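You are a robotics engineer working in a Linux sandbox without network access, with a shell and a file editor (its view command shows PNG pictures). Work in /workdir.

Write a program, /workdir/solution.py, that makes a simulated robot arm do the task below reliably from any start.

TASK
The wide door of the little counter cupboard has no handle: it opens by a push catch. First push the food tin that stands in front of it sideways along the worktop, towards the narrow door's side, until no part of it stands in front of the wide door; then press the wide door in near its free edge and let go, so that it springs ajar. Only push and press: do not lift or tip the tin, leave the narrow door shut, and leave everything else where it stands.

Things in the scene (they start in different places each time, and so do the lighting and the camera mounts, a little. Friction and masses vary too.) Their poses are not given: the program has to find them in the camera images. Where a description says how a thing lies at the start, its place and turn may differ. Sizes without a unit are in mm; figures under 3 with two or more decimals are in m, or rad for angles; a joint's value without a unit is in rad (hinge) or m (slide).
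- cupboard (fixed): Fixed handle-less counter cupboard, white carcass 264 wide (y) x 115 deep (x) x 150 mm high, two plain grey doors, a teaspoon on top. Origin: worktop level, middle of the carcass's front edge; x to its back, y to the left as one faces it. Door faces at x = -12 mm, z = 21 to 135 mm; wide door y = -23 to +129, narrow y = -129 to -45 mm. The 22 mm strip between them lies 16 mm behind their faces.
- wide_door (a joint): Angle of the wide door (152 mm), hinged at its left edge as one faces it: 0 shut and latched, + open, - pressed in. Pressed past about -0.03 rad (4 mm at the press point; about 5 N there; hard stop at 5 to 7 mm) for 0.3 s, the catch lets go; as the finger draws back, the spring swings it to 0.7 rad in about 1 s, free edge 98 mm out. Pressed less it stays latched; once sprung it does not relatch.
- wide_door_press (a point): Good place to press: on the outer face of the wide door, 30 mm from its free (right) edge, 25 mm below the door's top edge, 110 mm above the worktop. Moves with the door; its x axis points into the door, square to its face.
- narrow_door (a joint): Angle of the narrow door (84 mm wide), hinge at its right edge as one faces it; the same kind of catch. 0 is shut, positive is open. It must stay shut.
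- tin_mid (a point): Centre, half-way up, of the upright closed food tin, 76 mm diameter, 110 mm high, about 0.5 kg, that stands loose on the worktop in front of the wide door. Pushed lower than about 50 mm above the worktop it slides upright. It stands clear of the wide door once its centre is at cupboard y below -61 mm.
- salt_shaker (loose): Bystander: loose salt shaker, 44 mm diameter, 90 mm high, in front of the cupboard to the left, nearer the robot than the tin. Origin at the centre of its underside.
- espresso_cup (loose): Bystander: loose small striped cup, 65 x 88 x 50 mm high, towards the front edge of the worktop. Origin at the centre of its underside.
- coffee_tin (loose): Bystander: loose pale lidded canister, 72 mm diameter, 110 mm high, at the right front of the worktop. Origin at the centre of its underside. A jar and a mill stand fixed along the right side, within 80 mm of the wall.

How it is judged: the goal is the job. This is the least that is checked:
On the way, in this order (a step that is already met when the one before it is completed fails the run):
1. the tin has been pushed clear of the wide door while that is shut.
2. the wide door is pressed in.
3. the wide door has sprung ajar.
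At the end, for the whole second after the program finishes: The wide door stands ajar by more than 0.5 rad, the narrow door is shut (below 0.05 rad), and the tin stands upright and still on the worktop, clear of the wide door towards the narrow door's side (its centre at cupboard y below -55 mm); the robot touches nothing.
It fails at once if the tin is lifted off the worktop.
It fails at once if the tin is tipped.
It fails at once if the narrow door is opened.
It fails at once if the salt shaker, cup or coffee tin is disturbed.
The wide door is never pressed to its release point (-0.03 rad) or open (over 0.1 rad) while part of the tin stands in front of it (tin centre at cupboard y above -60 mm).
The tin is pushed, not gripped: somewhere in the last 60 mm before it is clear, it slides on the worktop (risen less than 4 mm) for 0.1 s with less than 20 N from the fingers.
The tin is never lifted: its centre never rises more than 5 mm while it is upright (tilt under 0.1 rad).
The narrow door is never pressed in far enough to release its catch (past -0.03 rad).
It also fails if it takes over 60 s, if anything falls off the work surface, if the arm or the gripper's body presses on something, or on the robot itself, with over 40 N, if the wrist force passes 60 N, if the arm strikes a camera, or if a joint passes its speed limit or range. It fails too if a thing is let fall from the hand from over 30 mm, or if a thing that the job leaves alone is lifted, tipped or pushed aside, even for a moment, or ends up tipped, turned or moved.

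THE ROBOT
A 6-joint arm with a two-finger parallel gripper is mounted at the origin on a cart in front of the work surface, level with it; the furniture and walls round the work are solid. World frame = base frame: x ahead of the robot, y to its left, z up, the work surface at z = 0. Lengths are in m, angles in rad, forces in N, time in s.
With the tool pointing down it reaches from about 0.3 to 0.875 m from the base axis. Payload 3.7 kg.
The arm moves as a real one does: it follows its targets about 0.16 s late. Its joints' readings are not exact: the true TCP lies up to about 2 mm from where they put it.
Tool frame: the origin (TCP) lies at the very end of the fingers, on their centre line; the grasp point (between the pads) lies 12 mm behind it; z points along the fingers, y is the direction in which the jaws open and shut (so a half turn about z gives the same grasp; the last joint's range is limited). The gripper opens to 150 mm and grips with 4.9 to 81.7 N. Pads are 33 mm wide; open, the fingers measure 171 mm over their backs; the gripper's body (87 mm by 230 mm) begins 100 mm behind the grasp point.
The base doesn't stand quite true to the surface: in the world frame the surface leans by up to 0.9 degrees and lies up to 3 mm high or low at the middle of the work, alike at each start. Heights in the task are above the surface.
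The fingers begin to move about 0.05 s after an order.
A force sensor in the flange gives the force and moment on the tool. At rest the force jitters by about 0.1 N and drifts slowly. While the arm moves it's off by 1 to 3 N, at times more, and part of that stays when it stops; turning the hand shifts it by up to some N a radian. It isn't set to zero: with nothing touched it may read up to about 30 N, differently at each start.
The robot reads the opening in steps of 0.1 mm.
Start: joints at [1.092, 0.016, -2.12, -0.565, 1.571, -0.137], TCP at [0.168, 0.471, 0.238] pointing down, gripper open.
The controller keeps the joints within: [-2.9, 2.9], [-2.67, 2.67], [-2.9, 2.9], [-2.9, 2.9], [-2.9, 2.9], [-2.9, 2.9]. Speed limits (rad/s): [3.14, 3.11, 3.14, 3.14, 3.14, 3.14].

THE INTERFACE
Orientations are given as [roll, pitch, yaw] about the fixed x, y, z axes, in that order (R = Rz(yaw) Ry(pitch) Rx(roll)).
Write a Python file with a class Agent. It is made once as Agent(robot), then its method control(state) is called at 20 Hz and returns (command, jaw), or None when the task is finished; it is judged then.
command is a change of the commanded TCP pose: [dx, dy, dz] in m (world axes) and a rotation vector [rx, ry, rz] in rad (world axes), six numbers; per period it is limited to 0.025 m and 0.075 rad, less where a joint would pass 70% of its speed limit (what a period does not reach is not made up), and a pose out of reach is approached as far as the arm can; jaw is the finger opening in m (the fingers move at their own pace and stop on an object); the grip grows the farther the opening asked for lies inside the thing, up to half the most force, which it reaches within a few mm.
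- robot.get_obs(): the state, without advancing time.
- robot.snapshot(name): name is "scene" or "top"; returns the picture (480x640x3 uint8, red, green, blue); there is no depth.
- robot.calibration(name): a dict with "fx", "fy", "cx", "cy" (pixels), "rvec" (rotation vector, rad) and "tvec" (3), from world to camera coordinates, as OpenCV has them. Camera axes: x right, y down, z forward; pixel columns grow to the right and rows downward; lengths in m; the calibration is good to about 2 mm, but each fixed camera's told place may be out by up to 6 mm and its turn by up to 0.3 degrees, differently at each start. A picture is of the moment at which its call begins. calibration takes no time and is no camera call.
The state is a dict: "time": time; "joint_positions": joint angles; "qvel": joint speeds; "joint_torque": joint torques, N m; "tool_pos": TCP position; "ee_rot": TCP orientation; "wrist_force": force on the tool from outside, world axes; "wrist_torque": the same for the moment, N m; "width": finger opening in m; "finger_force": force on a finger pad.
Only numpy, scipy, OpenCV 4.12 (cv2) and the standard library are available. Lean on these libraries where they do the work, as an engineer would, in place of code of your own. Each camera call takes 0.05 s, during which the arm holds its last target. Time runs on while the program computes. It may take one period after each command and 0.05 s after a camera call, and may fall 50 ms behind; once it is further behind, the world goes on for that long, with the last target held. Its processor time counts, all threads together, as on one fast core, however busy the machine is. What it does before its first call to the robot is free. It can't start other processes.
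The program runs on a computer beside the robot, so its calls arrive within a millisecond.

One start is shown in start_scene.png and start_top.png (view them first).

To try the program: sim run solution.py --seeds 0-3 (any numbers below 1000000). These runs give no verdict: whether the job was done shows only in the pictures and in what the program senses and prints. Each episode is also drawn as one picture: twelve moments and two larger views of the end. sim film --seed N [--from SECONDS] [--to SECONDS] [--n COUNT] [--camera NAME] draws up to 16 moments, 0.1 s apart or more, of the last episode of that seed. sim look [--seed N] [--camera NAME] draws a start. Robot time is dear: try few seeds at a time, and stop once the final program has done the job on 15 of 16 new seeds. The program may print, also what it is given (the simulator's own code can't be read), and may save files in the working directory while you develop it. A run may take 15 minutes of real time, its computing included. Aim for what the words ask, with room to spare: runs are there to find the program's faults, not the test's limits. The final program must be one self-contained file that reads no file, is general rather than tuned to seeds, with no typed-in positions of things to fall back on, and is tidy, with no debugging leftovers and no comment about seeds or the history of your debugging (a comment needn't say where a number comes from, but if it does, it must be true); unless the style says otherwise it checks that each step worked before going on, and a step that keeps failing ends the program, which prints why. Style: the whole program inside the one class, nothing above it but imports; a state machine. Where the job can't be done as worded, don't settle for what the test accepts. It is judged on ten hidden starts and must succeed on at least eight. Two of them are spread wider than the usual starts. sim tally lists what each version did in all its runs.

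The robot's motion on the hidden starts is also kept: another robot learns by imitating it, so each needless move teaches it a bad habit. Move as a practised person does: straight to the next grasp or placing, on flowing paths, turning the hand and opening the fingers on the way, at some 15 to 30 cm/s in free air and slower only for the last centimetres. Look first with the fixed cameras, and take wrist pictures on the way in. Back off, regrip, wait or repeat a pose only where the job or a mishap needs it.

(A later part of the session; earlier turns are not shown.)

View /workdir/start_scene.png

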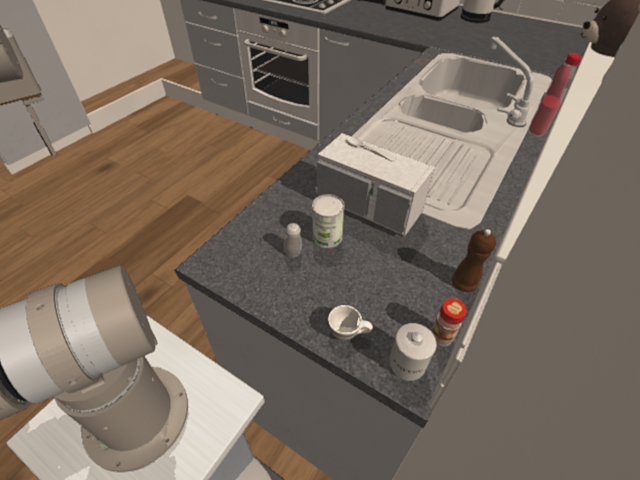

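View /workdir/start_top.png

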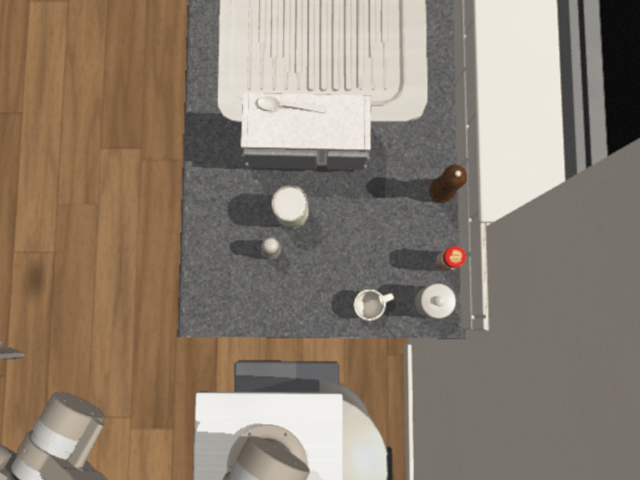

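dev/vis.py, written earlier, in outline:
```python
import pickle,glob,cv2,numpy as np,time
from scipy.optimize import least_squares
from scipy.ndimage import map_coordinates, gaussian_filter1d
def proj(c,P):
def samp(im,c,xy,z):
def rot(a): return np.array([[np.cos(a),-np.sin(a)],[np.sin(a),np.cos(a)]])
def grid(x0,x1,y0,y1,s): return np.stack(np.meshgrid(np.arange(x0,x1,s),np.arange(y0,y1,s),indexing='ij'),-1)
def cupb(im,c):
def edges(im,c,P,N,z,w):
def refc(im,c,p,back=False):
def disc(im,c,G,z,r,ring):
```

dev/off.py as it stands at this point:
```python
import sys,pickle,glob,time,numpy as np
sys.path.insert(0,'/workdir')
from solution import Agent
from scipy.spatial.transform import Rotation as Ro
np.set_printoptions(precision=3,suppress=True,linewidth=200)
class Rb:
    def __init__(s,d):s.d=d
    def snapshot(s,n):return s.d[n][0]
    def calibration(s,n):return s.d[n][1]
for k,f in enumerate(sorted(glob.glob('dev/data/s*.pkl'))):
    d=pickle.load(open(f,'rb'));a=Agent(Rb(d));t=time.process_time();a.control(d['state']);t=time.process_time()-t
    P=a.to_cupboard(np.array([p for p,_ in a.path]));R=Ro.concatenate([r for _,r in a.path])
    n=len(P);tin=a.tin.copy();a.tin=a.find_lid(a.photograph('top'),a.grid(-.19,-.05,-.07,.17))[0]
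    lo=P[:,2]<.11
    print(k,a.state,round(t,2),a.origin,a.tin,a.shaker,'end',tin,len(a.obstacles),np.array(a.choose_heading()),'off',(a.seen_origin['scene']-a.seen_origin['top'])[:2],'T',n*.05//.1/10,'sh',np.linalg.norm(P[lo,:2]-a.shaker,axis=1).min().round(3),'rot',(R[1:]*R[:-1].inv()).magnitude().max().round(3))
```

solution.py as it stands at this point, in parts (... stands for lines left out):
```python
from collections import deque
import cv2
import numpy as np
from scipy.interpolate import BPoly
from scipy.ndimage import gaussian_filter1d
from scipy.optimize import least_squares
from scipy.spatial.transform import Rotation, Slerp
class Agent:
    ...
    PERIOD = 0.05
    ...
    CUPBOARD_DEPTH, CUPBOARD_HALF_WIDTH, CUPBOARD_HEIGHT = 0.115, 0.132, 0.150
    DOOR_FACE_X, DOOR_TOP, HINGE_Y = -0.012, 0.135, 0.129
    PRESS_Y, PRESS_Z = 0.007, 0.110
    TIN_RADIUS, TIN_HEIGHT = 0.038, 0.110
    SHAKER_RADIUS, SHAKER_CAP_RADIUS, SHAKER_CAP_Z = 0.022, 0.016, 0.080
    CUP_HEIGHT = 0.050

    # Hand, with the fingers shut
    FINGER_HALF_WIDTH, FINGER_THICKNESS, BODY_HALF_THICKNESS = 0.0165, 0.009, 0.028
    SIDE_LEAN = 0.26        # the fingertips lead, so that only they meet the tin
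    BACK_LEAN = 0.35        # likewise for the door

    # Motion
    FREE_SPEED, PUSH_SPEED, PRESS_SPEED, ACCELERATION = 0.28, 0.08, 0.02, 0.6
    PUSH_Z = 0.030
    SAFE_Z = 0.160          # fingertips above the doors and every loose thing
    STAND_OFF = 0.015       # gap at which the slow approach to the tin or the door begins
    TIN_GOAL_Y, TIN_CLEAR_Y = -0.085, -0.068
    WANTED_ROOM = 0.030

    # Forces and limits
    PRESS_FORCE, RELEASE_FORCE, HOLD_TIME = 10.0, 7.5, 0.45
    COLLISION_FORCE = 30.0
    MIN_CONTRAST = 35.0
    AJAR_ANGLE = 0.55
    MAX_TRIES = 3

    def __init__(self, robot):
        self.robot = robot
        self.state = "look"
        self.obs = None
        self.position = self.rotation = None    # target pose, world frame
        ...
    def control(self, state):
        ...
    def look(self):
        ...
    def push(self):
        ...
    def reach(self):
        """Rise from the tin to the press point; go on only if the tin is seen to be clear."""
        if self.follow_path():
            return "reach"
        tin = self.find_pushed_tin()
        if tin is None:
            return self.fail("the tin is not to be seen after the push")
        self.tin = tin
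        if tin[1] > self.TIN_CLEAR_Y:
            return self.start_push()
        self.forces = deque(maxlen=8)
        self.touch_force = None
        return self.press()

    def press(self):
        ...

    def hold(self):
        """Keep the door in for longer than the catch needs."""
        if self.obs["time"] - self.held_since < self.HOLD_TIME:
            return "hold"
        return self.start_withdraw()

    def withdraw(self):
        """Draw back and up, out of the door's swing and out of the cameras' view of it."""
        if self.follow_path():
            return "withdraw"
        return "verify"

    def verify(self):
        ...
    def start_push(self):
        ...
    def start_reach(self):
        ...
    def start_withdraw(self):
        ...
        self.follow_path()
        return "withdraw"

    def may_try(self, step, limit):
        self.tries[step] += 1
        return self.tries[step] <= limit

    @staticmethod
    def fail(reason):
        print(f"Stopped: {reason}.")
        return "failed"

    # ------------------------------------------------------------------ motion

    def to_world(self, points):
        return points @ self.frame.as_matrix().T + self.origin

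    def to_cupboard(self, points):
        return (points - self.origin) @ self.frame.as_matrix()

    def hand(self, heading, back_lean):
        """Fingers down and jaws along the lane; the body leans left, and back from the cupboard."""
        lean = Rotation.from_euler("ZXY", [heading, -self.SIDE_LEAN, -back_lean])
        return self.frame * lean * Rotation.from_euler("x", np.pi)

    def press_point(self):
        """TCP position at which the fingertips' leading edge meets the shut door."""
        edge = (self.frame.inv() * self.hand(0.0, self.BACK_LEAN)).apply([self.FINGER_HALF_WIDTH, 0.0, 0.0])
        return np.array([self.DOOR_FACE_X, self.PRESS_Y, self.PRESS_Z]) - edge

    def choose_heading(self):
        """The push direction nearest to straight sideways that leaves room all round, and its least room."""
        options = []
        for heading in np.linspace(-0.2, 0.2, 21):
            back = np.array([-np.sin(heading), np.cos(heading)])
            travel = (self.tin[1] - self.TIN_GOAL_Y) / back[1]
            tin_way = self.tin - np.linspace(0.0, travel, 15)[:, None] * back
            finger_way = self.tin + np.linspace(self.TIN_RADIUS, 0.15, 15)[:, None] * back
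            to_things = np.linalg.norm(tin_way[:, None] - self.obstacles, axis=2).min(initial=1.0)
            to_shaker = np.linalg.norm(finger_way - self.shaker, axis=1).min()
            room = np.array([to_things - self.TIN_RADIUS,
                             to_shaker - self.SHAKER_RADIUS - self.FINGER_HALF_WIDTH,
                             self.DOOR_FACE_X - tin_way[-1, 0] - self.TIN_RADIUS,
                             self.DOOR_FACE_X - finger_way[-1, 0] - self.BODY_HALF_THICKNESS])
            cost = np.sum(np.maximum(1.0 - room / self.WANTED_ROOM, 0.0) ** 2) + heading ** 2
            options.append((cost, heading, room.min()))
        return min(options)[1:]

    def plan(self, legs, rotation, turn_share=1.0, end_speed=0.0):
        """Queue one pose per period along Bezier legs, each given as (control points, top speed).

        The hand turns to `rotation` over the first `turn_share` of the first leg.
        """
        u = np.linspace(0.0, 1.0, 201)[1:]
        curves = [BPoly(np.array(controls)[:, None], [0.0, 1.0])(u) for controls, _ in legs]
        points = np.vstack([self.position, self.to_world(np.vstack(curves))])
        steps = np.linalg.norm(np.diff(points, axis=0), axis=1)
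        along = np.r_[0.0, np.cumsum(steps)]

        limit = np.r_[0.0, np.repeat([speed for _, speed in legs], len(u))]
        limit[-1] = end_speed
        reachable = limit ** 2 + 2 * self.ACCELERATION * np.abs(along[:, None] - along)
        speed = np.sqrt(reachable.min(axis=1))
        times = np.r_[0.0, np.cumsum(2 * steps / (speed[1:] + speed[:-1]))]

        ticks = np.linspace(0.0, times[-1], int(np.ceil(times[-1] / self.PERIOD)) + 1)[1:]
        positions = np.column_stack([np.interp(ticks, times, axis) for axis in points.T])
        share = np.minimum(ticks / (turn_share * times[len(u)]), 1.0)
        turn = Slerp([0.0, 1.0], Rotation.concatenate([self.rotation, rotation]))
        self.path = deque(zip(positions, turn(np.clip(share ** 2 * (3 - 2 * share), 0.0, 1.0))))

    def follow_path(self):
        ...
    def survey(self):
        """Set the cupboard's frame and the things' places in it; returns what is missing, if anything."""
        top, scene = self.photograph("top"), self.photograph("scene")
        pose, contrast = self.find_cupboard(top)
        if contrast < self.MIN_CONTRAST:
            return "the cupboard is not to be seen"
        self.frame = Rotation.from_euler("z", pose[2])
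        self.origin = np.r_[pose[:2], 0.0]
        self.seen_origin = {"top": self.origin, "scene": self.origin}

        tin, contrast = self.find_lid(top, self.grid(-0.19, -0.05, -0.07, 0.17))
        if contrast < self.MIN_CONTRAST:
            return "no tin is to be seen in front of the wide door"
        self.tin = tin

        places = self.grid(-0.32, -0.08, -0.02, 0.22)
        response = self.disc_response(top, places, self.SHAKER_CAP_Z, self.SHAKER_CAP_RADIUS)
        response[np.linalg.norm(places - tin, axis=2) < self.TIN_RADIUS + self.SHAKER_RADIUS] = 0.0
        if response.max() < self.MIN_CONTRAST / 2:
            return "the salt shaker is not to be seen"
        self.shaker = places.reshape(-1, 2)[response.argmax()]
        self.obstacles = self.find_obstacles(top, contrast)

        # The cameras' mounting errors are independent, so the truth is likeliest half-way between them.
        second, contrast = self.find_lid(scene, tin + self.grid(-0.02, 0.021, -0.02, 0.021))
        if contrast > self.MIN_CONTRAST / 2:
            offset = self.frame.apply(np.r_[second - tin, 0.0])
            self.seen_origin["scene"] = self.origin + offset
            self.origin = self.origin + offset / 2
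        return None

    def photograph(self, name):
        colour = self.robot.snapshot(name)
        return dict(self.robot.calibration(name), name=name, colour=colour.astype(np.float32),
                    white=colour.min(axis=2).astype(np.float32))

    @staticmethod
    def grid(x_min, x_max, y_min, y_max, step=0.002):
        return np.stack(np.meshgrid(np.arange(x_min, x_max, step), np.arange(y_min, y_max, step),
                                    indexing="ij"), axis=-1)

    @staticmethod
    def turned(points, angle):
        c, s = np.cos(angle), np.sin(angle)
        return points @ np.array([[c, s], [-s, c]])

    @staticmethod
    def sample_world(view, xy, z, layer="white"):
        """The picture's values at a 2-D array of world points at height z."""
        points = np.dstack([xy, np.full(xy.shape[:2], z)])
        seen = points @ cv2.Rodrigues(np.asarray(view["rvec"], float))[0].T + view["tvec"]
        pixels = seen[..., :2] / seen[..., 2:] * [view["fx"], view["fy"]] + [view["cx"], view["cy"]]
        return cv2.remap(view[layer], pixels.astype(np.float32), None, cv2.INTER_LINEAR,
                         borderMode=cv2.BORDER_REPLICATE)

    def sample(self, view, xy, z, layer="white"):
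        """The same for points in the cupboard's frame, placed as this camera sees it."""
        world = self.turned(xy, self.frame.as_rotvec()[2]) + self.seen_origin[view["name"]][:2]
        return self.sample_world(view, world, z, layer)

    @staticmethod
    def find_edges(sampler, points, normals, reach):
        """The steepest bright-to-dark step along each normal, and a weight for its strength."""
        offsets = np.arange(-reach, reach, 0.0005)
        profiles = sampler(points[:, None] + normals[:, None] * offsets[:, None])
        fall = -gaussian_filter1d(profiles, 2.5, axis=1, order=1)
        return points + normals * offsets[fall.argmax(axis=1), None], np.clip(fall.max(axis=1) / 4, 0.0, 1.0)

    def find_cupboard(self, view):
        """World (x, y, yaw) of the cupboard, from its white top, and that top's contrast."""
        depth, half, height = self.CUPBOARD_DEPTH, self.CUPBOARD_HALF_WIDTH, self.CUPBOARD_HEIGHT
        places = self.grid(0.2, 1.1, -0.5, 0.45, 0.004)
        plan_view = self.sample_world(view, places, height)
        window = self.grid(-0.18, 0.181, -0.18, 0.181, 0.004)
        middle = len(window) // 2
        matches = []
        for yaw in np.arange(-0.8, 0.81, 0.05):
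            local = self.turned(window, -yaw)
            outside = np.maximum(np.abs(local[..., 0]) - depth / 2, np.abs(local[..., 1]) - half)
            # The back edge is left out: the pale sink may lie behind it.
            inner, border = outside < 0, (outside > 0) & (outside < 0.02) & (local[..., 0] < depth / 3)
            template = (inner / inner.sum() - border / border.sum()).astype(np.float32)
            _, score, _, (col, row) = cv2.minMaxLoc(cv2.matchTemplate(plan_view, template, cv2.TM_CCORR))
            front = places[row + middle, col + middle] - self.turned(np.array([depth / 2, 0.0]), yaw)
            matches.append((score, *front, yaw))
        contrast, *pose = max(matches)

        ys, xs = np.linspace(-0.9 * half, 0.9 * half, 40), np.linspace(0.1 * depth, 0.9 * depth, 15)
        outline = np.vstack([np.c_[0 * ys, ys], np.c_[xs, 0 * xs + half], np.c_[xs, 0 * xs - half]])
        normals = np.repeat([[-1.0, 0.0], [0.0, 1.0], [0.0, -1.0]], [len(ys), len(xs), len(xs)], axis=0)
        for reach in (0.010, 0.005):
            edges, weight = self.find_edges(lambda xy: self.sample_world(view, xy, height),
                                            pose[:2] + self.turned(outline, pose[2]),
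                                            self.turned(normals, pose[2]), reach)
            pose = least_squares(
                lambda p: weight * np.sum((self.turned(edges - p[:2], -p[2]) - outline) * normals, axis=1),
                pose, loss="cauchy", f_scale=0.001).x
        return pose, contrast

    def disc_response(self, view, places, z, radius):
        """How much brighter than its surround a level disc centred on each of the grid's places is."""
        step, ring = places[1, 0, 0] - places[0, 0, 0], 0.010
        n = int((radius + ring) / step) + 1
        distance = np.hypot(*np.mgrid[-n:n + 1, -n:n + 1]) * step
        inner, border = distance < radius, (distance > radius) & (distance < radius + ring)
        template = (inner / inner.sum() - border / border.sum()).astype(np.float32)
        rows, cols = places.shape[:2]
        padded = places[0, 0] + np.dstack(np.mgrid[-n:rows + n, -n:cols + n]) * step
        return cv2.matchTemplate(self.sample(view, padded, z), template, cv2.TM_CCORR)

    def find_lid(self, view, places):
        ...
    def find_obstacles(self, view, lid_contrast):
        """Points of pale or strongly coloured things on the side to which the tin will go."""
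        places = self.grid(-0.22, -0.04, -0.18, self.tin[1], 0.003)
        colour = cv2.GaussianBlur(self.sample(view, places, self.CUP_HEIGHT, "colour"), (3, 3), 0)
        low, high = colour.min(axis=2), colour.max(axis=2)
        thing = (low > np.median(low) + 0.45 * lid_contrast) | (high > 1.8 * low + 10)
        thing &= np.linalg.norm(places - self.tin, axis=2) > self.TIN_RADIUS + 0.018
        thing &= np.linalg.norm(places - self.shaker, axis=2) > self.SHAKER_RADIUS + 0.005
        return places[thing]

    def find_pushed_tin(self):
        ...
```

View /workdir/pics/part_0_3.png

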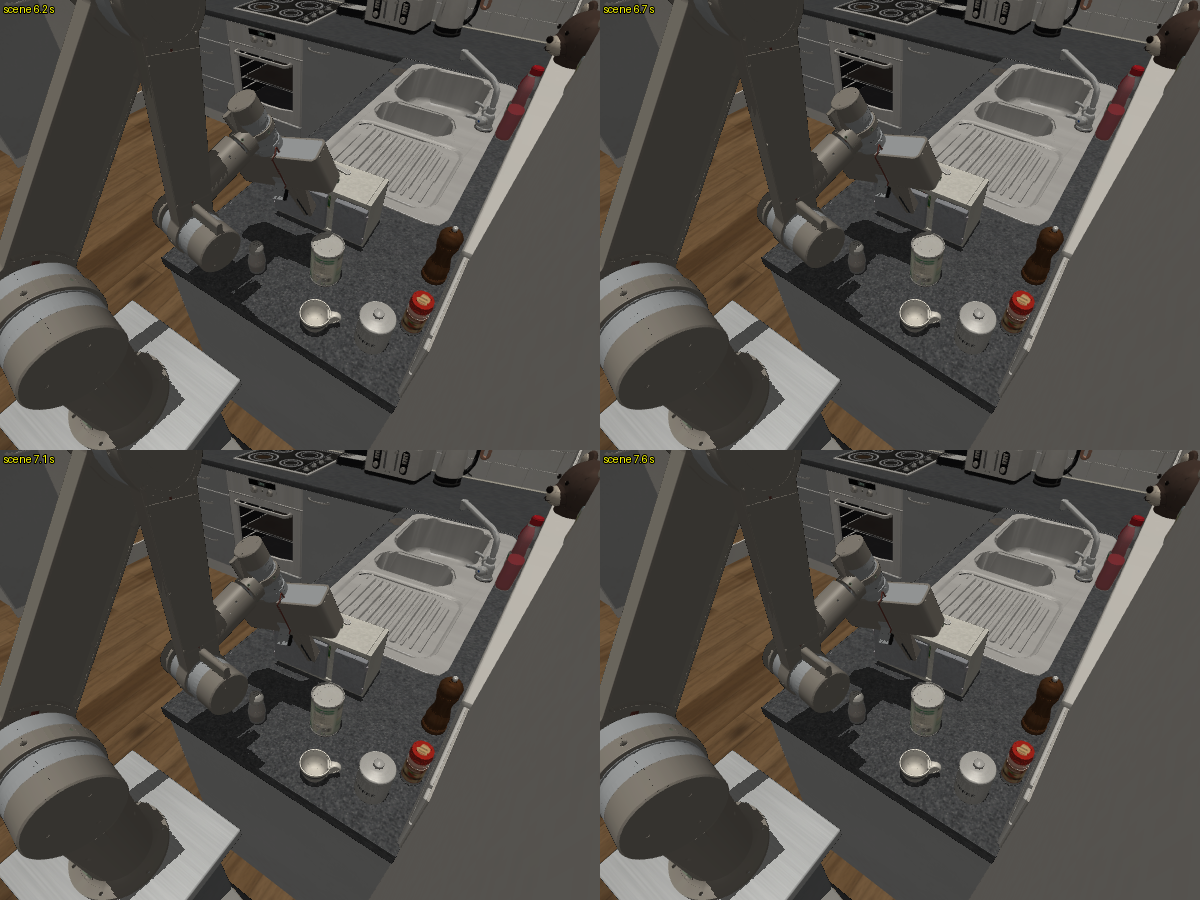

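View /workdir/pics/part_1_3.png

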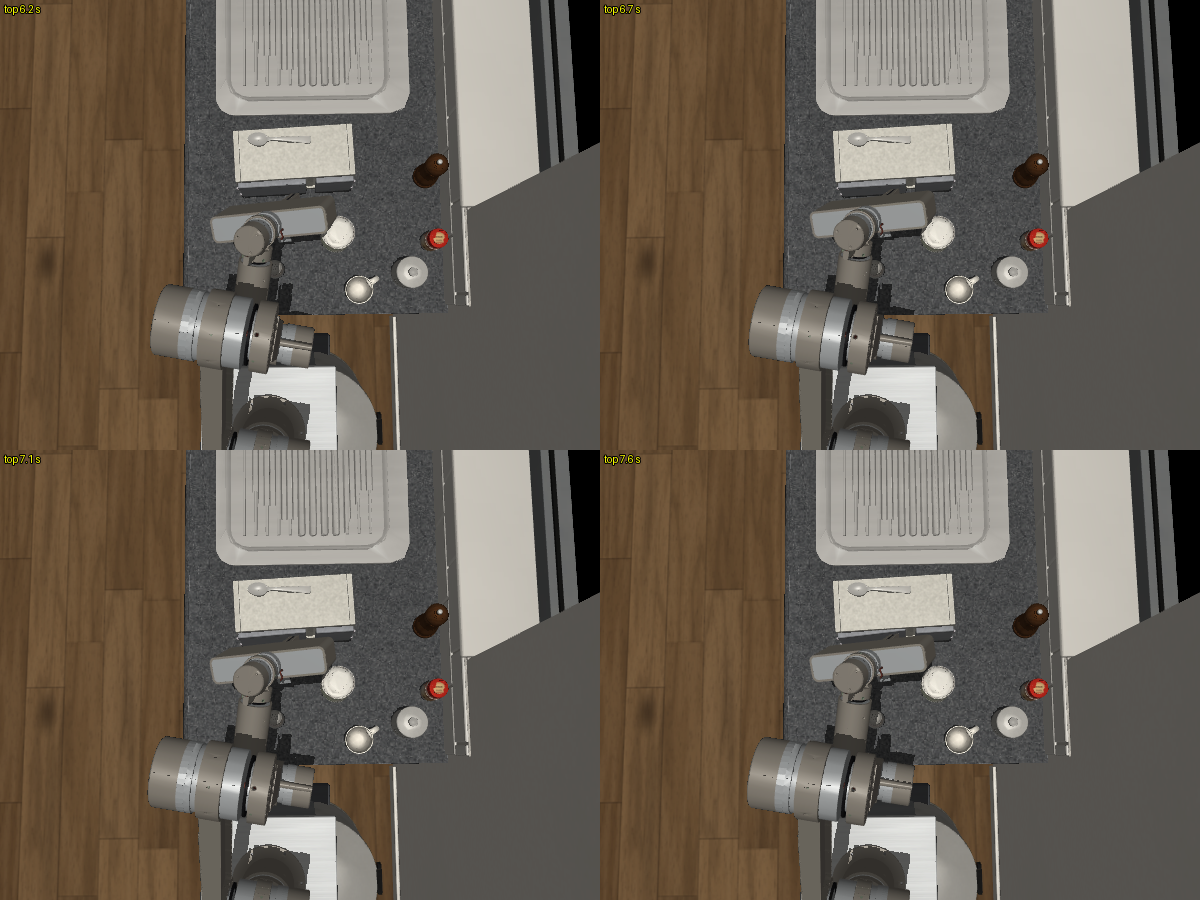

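```bash
cd /workdir; cat > dev/ov.py <<'E'
import pickle,numpy as np,cv2,sys
sys.path.insert(0,'dev')
from vis import proj
from scipy.spatial.transform import Rotation as Ro
d=pickle.load(open(sys.argv[1],'rb'));M=d['frame'].as_matrix()
def box(im,c,T,lo,hi,col):
    P=np.array([[x,y,z] for x in(lo[0],hi[0]) for y in(lo[1],hi[1]) for z in(lo[2],hi[2])]);u=((proj(c,T(P))+.5)*5).astype(int)
    for i in range(8):
        for b in(1,2,4):
            if not i&b:cv2.line(im,tuple(u[i]),tuple(u[i|b]),col,1)
out=[]
sp=[s for st,s,p in d['log'] if st=='press'][0]
for (n,im),s in((d['shots'][0],None),(d['shots'][2],sp),(d['shots'][-2],d['log'][-1][1]),(d['shots'][-1],d['log'][-1][1])):
    im=cv2.resize(im[...,::-1],None,fx=5,fy=5,interpolation=cv2.INTER_CUBIC);c=d['cal'][n]
    C=lambda P:P@M.T+d['origin']
    box(im,c,C,(0,-.132,0),(.115,.132,.15),(0,0,255));box(im,c,C,(-.012,-.129,.021),(0,-.045,.135),(0,255,255))
    if s:
        H=lambda P:Ro.from_euler('xyz',s['ee_rot']).apply(P)+s['tool_pos']
        box(im,c,H,(-.0165,-.01,-.1),(.0165,.01,0),(0,255,0));box(im,c,H,(-.0275,-.115,-.222),(.0275,.115,-.112),(0,255,0))
    out.append(im[550:1400,1150:2150] if n=='scene' else im[650:1500,1100:2100])
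cv2.imwrite('dev/p.png',np.vstack([np.hstack(out[:2]),np.hstack(out[2:])]))
E
python3 dev/ov.py dev/log/0.48392.pkl
```

View /workdir/dev/p.png

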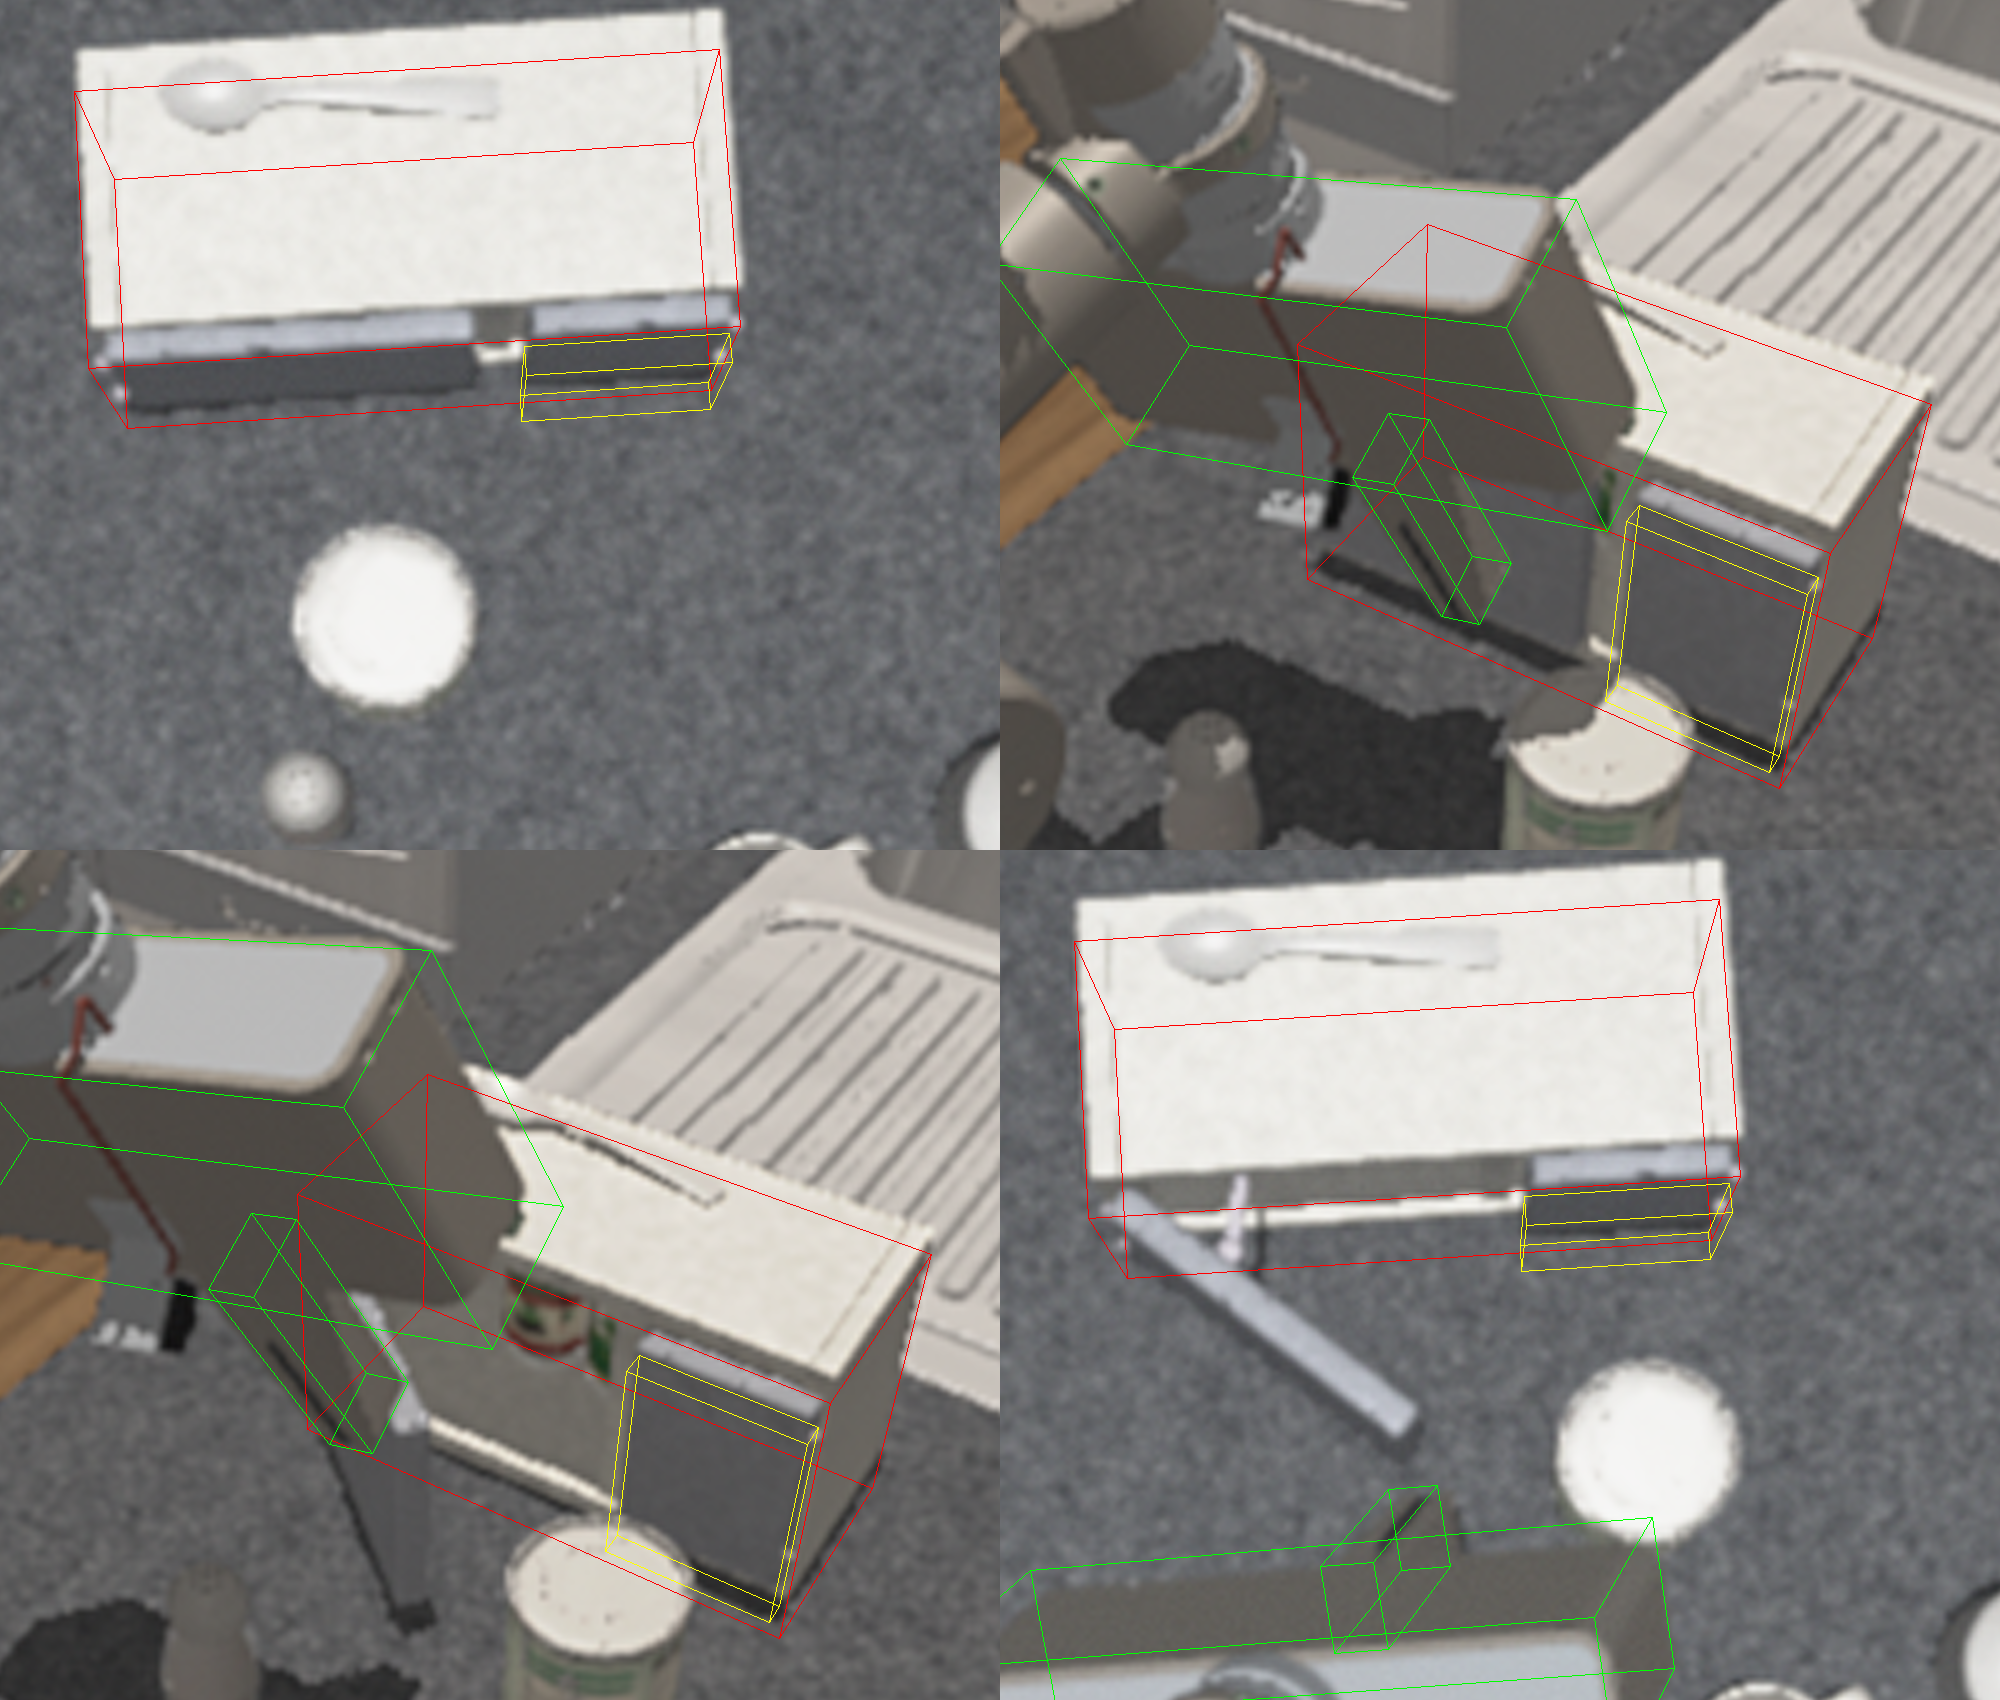

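```bash
cd /workdir; python3 - <<'E'
s=open('solution.py').read()
def rep(a,b,new):
    global s
    i=s.index(a);j=s.index(b,i);s=s[:i]+new+s[j:]
rep('    @staticmethod\n    def sample_world','    def sample(self','''    @staticmethod
    def sample_world(view, xy, z, layer="white"):
        """The picture's values at a 2-D array of world points at height z (one for all, or one per row)."""
        points = np.dstack([xy, np.broadcast_to(np.reshape(z, (-1, 1)), xy.shape[:2])])
        seen = points @ cv2.Rodrigues(np.asarray(view["rvec"], float))[0].T + view["tvec"]
        pixels = seen[..., :2] / seen[..., 2:] * [view["fx"], view["fy"]] + [view["cx"], view["cy"]]
        return cv2.remap(view[layer], pixels.astype(np.float32), None, cv2.INTER_LINEAR,
                         borderMode=cv2.BORDER_REPLICATE)

''')
rep('    @staticmethod\n    def find_edges','    def disc_response','''    @staticmethod
    def darkening(sampler, points, normals, offsets):
        """How steeply the picture darkens along each point's normal, at each of the offsets."""
        profiles = sampler(points[:, None] + normals[:, None] * offsets[:, None])
        return np.maximum(-gaussian_filter1d(profiles, 2.5, axis=1, order=1), 0.0)

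    def find_edges(self, sampler, points, normals, reach):
        """The steepest bright-to-dark step along each normal, and a weight for its strength."""
        offsets = np.arange(-reach, reach, self.EDGE_STEP)
        fall = self.darkening(sampler, points, normals, offsets)
        return points + normals * offsets[fall.argmax(axis=1), None], np.minimum(fall.max(axis=1) / 6, 1.0)

    def find_cupboard(self, view):
        """Rough world (x, y, yaw) of the cupboard, from its white top, and that top's contrast."""
        depth, half = self.CUPBOARD_DEPTH, self.CUPBOARD_HALF_WIDTH
        places = self.grid(0.2, 1.1, -0.5, 0.45, 0.004)
        plan_view = self.sample_world(view, places, self.CUPBOARD_HEIGHT)
        window = self.grid(-0.18, 0.181, -0.18, 0.181, 0.004)
        middle = len(window) // 2
        matches = []
        for yaw in np.arange(-0.8, 0.81, 0.04):
            local = self.turned(window, -yaw)
            outside = np.maximum(np.abs(local[..., 0]) - depth / 2, np.abs(local[..., 1]) - half)
            # The back edge is left out: the pale sink may lie behind it.
            inner, border = outside < 0, (outside > 0) & (outside < 0.02) & (local[..., 0] < depth / 3)
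            template = (inner / inner.sum() - border / border.sum()).astype(np.float32)
            _, score, _, (col, row) = cv2.minMaxLoc(cv2.matchTemplate(plan_view, template, cv2.TM_CCORR))
            front = places[row + middle, col + middle] - self.turned(np.array([depth / 2, 0.0]), yaw)
            matches.append((score, *front, yaw))
        contrast, *pose = max(matches)
        return np.array(pose), contrast

    def refine_cupboard(self, view, pose):
        """Fit the edges of the cupboard's top, and the doors' top edge, to the picture."""
        depth, half, n = self.CUPBOARD_DEPTH, self.CUPBOARD_HALF_WIDTH, 24
        across, deep = np.linspace(-0.9 * half, 0.9 * half, n), np.linspace(0.1 * depth, 0.9 * depth, n)
        lines = [(self.DOOR_FACE_X, across), (0.0, across), (depth, across), (deep, half), (deep, -half)]
        outline = np.vstack([np.column_stack(np.broadcast_arrays(x, y)) for x, y in lines])
        normals = np.repeat([[-1.0, 0.0], [-1.0, 0.0], [1.0, 0.0], [0.0, 1.0], [0.0, -1.0]], n, axis=0)
        heights = np.repeat([self.DOOR_TOP] + [self.CUPBOARD_HEIGHT] * 4, n)

        def sampler(xy):
            return self.sample_world(view, pose[:2] + self.turned(xy, pose[2]), heights)

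        # Either front edge may be the stronger one: slide the model until all three cross edges fit at once.
        shifts = np.arange(-0.030, 0.0301, self.EDGE_STEP)
        door, front, back = self.darkening(sampler, outline, normals, shifts).reshape(5, n, -1).mean(axis=1)[:3]
        shift = shifts[np.argmax(np.sqrt(door[::-1]) + np.sqrt(front[::-1]) + np.sqrt(back))]
        pose = pose + np.r_[self.turned(np.array([shift, 0.0]), pose[2]), 0.0]

        for reach in (0.007, 0.004):
            edges, weight = self.find_edges(sampler, outline, normals, reach)
            edges = pose[:2] + self.turned(edges, pose[2])
            pose = least_squares(
                lambda p: weight * np.sum((self.turned(edges - p[:2], -p[2]) - outline) * normals, axis=1),
                pose, loss="cauchy", f_scale=0.001).x
        return pose

''')
s=s.replace('''        self.frame = Rotation.from_euler("z", pose[2])''','''        pose = self.refine_cupboard(top, pose)
        self.frame = Rotation.from_euler("z", pose[2])''')
s=s.replace("    MIN_CONTRAST = 35.0\n","    MIN_CONTRAST = 35.0\n    EDGE_STEP = 0.0005\n")
rep('        self.forces = deque','    def withdraw','''        self.free_forces = []
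        return self.press()

    def press(self):
        """Advance square to the door, slower once it is felt, until it is at its hard stop."""
        force = self.door_force()
        if force > self.STOP_FORCE:
            self.held_since = self.obs["time"]
            return "hold"
        if self.to_cupboard(self.position)[0] > self.press_point()[0] + self.OVERTRAVEL:
            return self.fail("the door was not met where it was seen")
        speed = self.CREEP_SPEED if force > self.TOUCH_FORCE else self.PRESS_SPEED
        self.position = self.position + self.frame.apply([speed * self.PERIOD, 0.0, 0.0])
        return "press"

    def hold(self):
        """Keep the door in for longer than the catch needs."""
        if self.door_force() < self.STOP_FORCE - 1.0:
            return self.press()
        if self.obs["time"] - self.held_since < self.HOLD_TIME:
            return "hold"
        return self.start_withdraw()

''')
s=s.replace('''    def press_point(self):''','''    def door_force(self):
        """The door's push on the fingers, measured against the first readings of the approach."""
        force = -self.frame.inv().apply(self.obs["wrist_force"])[0]
        if len(self.free_forces) < 5:
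            self.free_forces.append(force)
        return force - np.median(self.free_forces)

    def press_point(self):''')
s=s.replace("    FREE_SPEED, PUSH_SPEED, PRESS_SPEED, ACCELERATION = 0.28, 0.08, 0.02, 0.6\n","    FREE_SPEED, PUSH_SPEED, PRESS_SPEED, CREEP_SPEED = 0.28, 0.08, 0.022, 0.007\n    ACCELERATION = 0.6\n    OVERTRAVEL = 0.028      # how far past the door's seen face the target may go\n")
s=s.replace("PRESS_FORCE, RELEASE_FORCE, HOLD_TIME = 10.0, 7.5, 0.45","TOUCH_FORCE, STOP_FORCE, HOLD_TIME = 1.5, 8.0, 0.4")
s=s.replace("COLLISION_FORCE = 30.0","COLLISION_FORCE = 38.0").replace("0.0165, 0.009, 0.028","0.0165, 0.010, 0.028")
s=s.replace("self.grid(-0.19, -0.05, -0.07, 0.17)","self.grid(-0.20, -0.05, -0.07, 0.17)").replace("self.grid(-0.32, -0.08, -0.02, 0.22)","self.grid(-0.30, -0.10, -0.02, 0.20)").replace("self.grid(-0.22, -0.04, -0.18, self.tin[1], 0.003)","self.grid(-0.23, -0.05, -0.18, self.tin[1], 0.003)")
open('solution.py','w').write(s)
E
cat >> dev/off.py <<'E'
    import cv2
    sys.path.insert(0,'dev');from vis import proj
    v=a.photograph('top');G=a.grid(-.26,.14,-.2,.18,.001);im=a.sample(v,G,.15,'colour')[::-1,::-1,::-1].astype('u1').copy()
    px=lambda p:(int((G[0,-1,1]-p[1])*1e3),int((G[-1,0,0]-p[0])*1e3))
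    cv2.rectangle(im,px((0,.132)),px((.115,-.132)),(0,0,255),1)
    for p in a.obstacles:cv2.circle(im,px(p),0,(255,0,255),-1)
    cv2.circle(im,px(a.tin),38,(0,255,0),1);cv2.circle(im,px(tin),38,(0,255,255),1);cv2.circle(im,px(a.shaker),22,(255,255,0),1)
    ims=globals().setdefault('ims',[]);ims.append(im)
cv2.imwrite('dev/p.png',np.vstack([np.hstack(ims[i:i+6]) for i in range(0,24,6)]))
E
python3 dev/off.py
```

View /workdir/dev/p.png

```text
0 push 0.07 [ 0.569 -0.128  0.   ] [-0.109  0.048] [-0.2    0.076] end [-0.101 -0.085] 387 [0.06 0.03] off [-0.005 -0.001] T 4.6 sh 0.09 rot 0.058
1 push 0.06 [ 0.606 -0.06   0.   ] [-0.118  0.022] [-0.19   0.058] end [-0.118 -0.085] 0 [0.    0.033] off [ 0.005 -0.009] T 4.1 sh 0.072 rot 0.041
2 push 0.07 [ 0.579 -0.078  0.   ] [-0.112  0.038] [-0.202  0.07 ] end [-0.112 -0.085] 128 [0.    0.052] off [-0.011  0.002] T 4.4 sh 0.09 rot 0.059
3 push 0.06 [ 0.57  -0.075  0.   ] [-0.12   0.022] [-0.19  0.06] end [-0.12  -0.085] 61 [0.    0.031] off [-0.004  0.003] T 4.1 sh 0.07 rot 0.05
4 push 0.06 [ 0.587 -0.013  0.   ] [-0.111  0.018] [-0.188  0.066] end [-0.111 -0.085] 0 [0.    0.039] off [-0. -0.] T 4.1 sh 0.077 rot 0.062
5 push 0.06 [ 0.594 -0.107  0.   ] [-0.121  0.018] [-0.2   0.07] end [-0.121 -0.085] 183 [0.    0.041] off [ 0.    -0.001] T 4.2 sh 0.079 rot 0.054
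6 push 0.05 [ 0.622 -0.161  0.   ] [-0.106  0.033] [-0.194  0.066] end [-0.106 -0.085] 10 [0.   0.05] off [0.002 0.005] T 4.6 sh 0.088 rot 0.049
7 push 0.06 [ 0.604 -0.02   0.   ] [-0.117  0.047] [-0.192  0.062] end [-0.117 -0.085] 0 [0.   0.04] off [-0.007 -0.002] T 4.4 sh 0.075 rot 0.059
8 push 0.06 [ 0.581 -0.085  0.   ] [-0.11   0.018] [-0.202  0.064] end [-0.11  -0.085] 103 [0.    0.054] off [0.005 0.002] T 4.1 sh 0.092 rot 0.044
9 push 0.06 [ 0.61  -0.056  0.   ] [-0.109  0.05 ] [-0.204  0.066] end [-0.109 -0.085] 0 [0.    0.059] off [-0.011  0.001] T 4.4 sh 0.095 rot 0.046
10 push 0.06 [ 0.636 -0.108  0.   ] [-0.113  0.004] [-0.196  0.07 ] end [-0.113 -0.085] 15 [0.    0.045] off [0.002 0.002] T 4.2 sh 0.083 rot 0.054
11 push 0.06 [ 0.569 -0.127  0.   ] [-0.121  0.049] [-0.186  0.072] end [-0.123 -0.085] 178 [-0.02   0.029] off [ 0.    -0.001] T 4.6 sh 0.066 rot 0.06
12 push 0.06 [ 0.6   -0.058  0.   ] [-0.117  0.009] [-0.186  0.072] end [-0.117 -0.085] 0 [0.    0.031] off [-0.002 -0.008] T 4.1 sh 0.069 rot 0.057
13 push 0.06 [0.604 0.031 0.   ] [-0.12   0.053] [-0.192  0.08 ] end [-0.12  -0.085] 0 [0.    0.034] off [-0.008 -0.002] T 4.3 sh 0.072 rot 0.062
14 push 0.05 [ 0.591 -0.069  0.   ] [-0.11   0.028] [-0.202  0.068] end [-0.11  -0.085] 0 [0.    0.053] off [-0.001 -0.003] T 4.1 sh 0.092 rot 0.043
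15 push 0.06 [ 0.572 -0.013  0.   ] [-0.114  0.003] [-0.196  0.078] end [-0.114 -0.085] 0 [0.    0.043] off [-0.001 -0.008] T 3.9 sh 0.082 rot 0.063
16 push 0.06 [ 0.554 -0.105  0.   ] [-0.111 -0.004] [-0.198  0.074] end [-0.111 -0.085] 205 [0.    0.044] off [0.001 0.005] T 3.9 sh 0.087 rot 0.053
17 push 0.06 [ 0.571 -0.168  0.   ] [-0.121  0.018] [-0.188  0.062] end [-0.123 -0.085] 29 [-0.02  0.03] off [0.008 0.   ] T 4.3 sh 0.068 rot 0.051
18 push 0.06 [ 0.605 -0.024  0.   ] [-0.106  0.027] [-0.194  0.066] end [-0.106 -0.085] 77 [0.   0.05] off [-0.001 -0.008] T 4.2 sh 0.088 rot 0.06
19 push 0.06 [ 0.593 -0.122  0.   ] [-0.118  0.038] [-0.194  0.07 ] end [-0.118 -0.085] 175 [0.    0.038] off [-0.012 -0.008] T 4.5 sh 0.076 rot 0.058
20 push 0.06 [ 0.579 -0.151  0.   ] [-0.115  0.002] [-0.196  0.06 ] end [-0.115 -0.085] 145 [0.    0.043] off [0.001 0.004] T 4.1 sh 0.081 rot 0.046
21 push 0.06 [ 0.616 -0.124  0.   ] [-0.113  0.056] [-0.188  0.074] end [-0.113 -0.085] 203 [0.    0.039] off [ 0.001 -0.003] T 4.8 sh 0.075 rot 0.057
22 push 0.06 [ 0.565 -0.063  0.   ] [-0.115  0.054] [-0.204  0.068] end [-0.115 -0.085] 157 [0.    0.054] off [-0.009 -0.   ] T 4.4 sh 0.089 rot 0.051
23 push 0.06 [ 0.54  -0.148  0.   ] [-0.111  0.043] [-0.192  0.066] end [-0.098 -0.085] 348 [0.1  0.03] off [-0.004  0.004] T 4.4 sh 0.078 rot 0.055
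```

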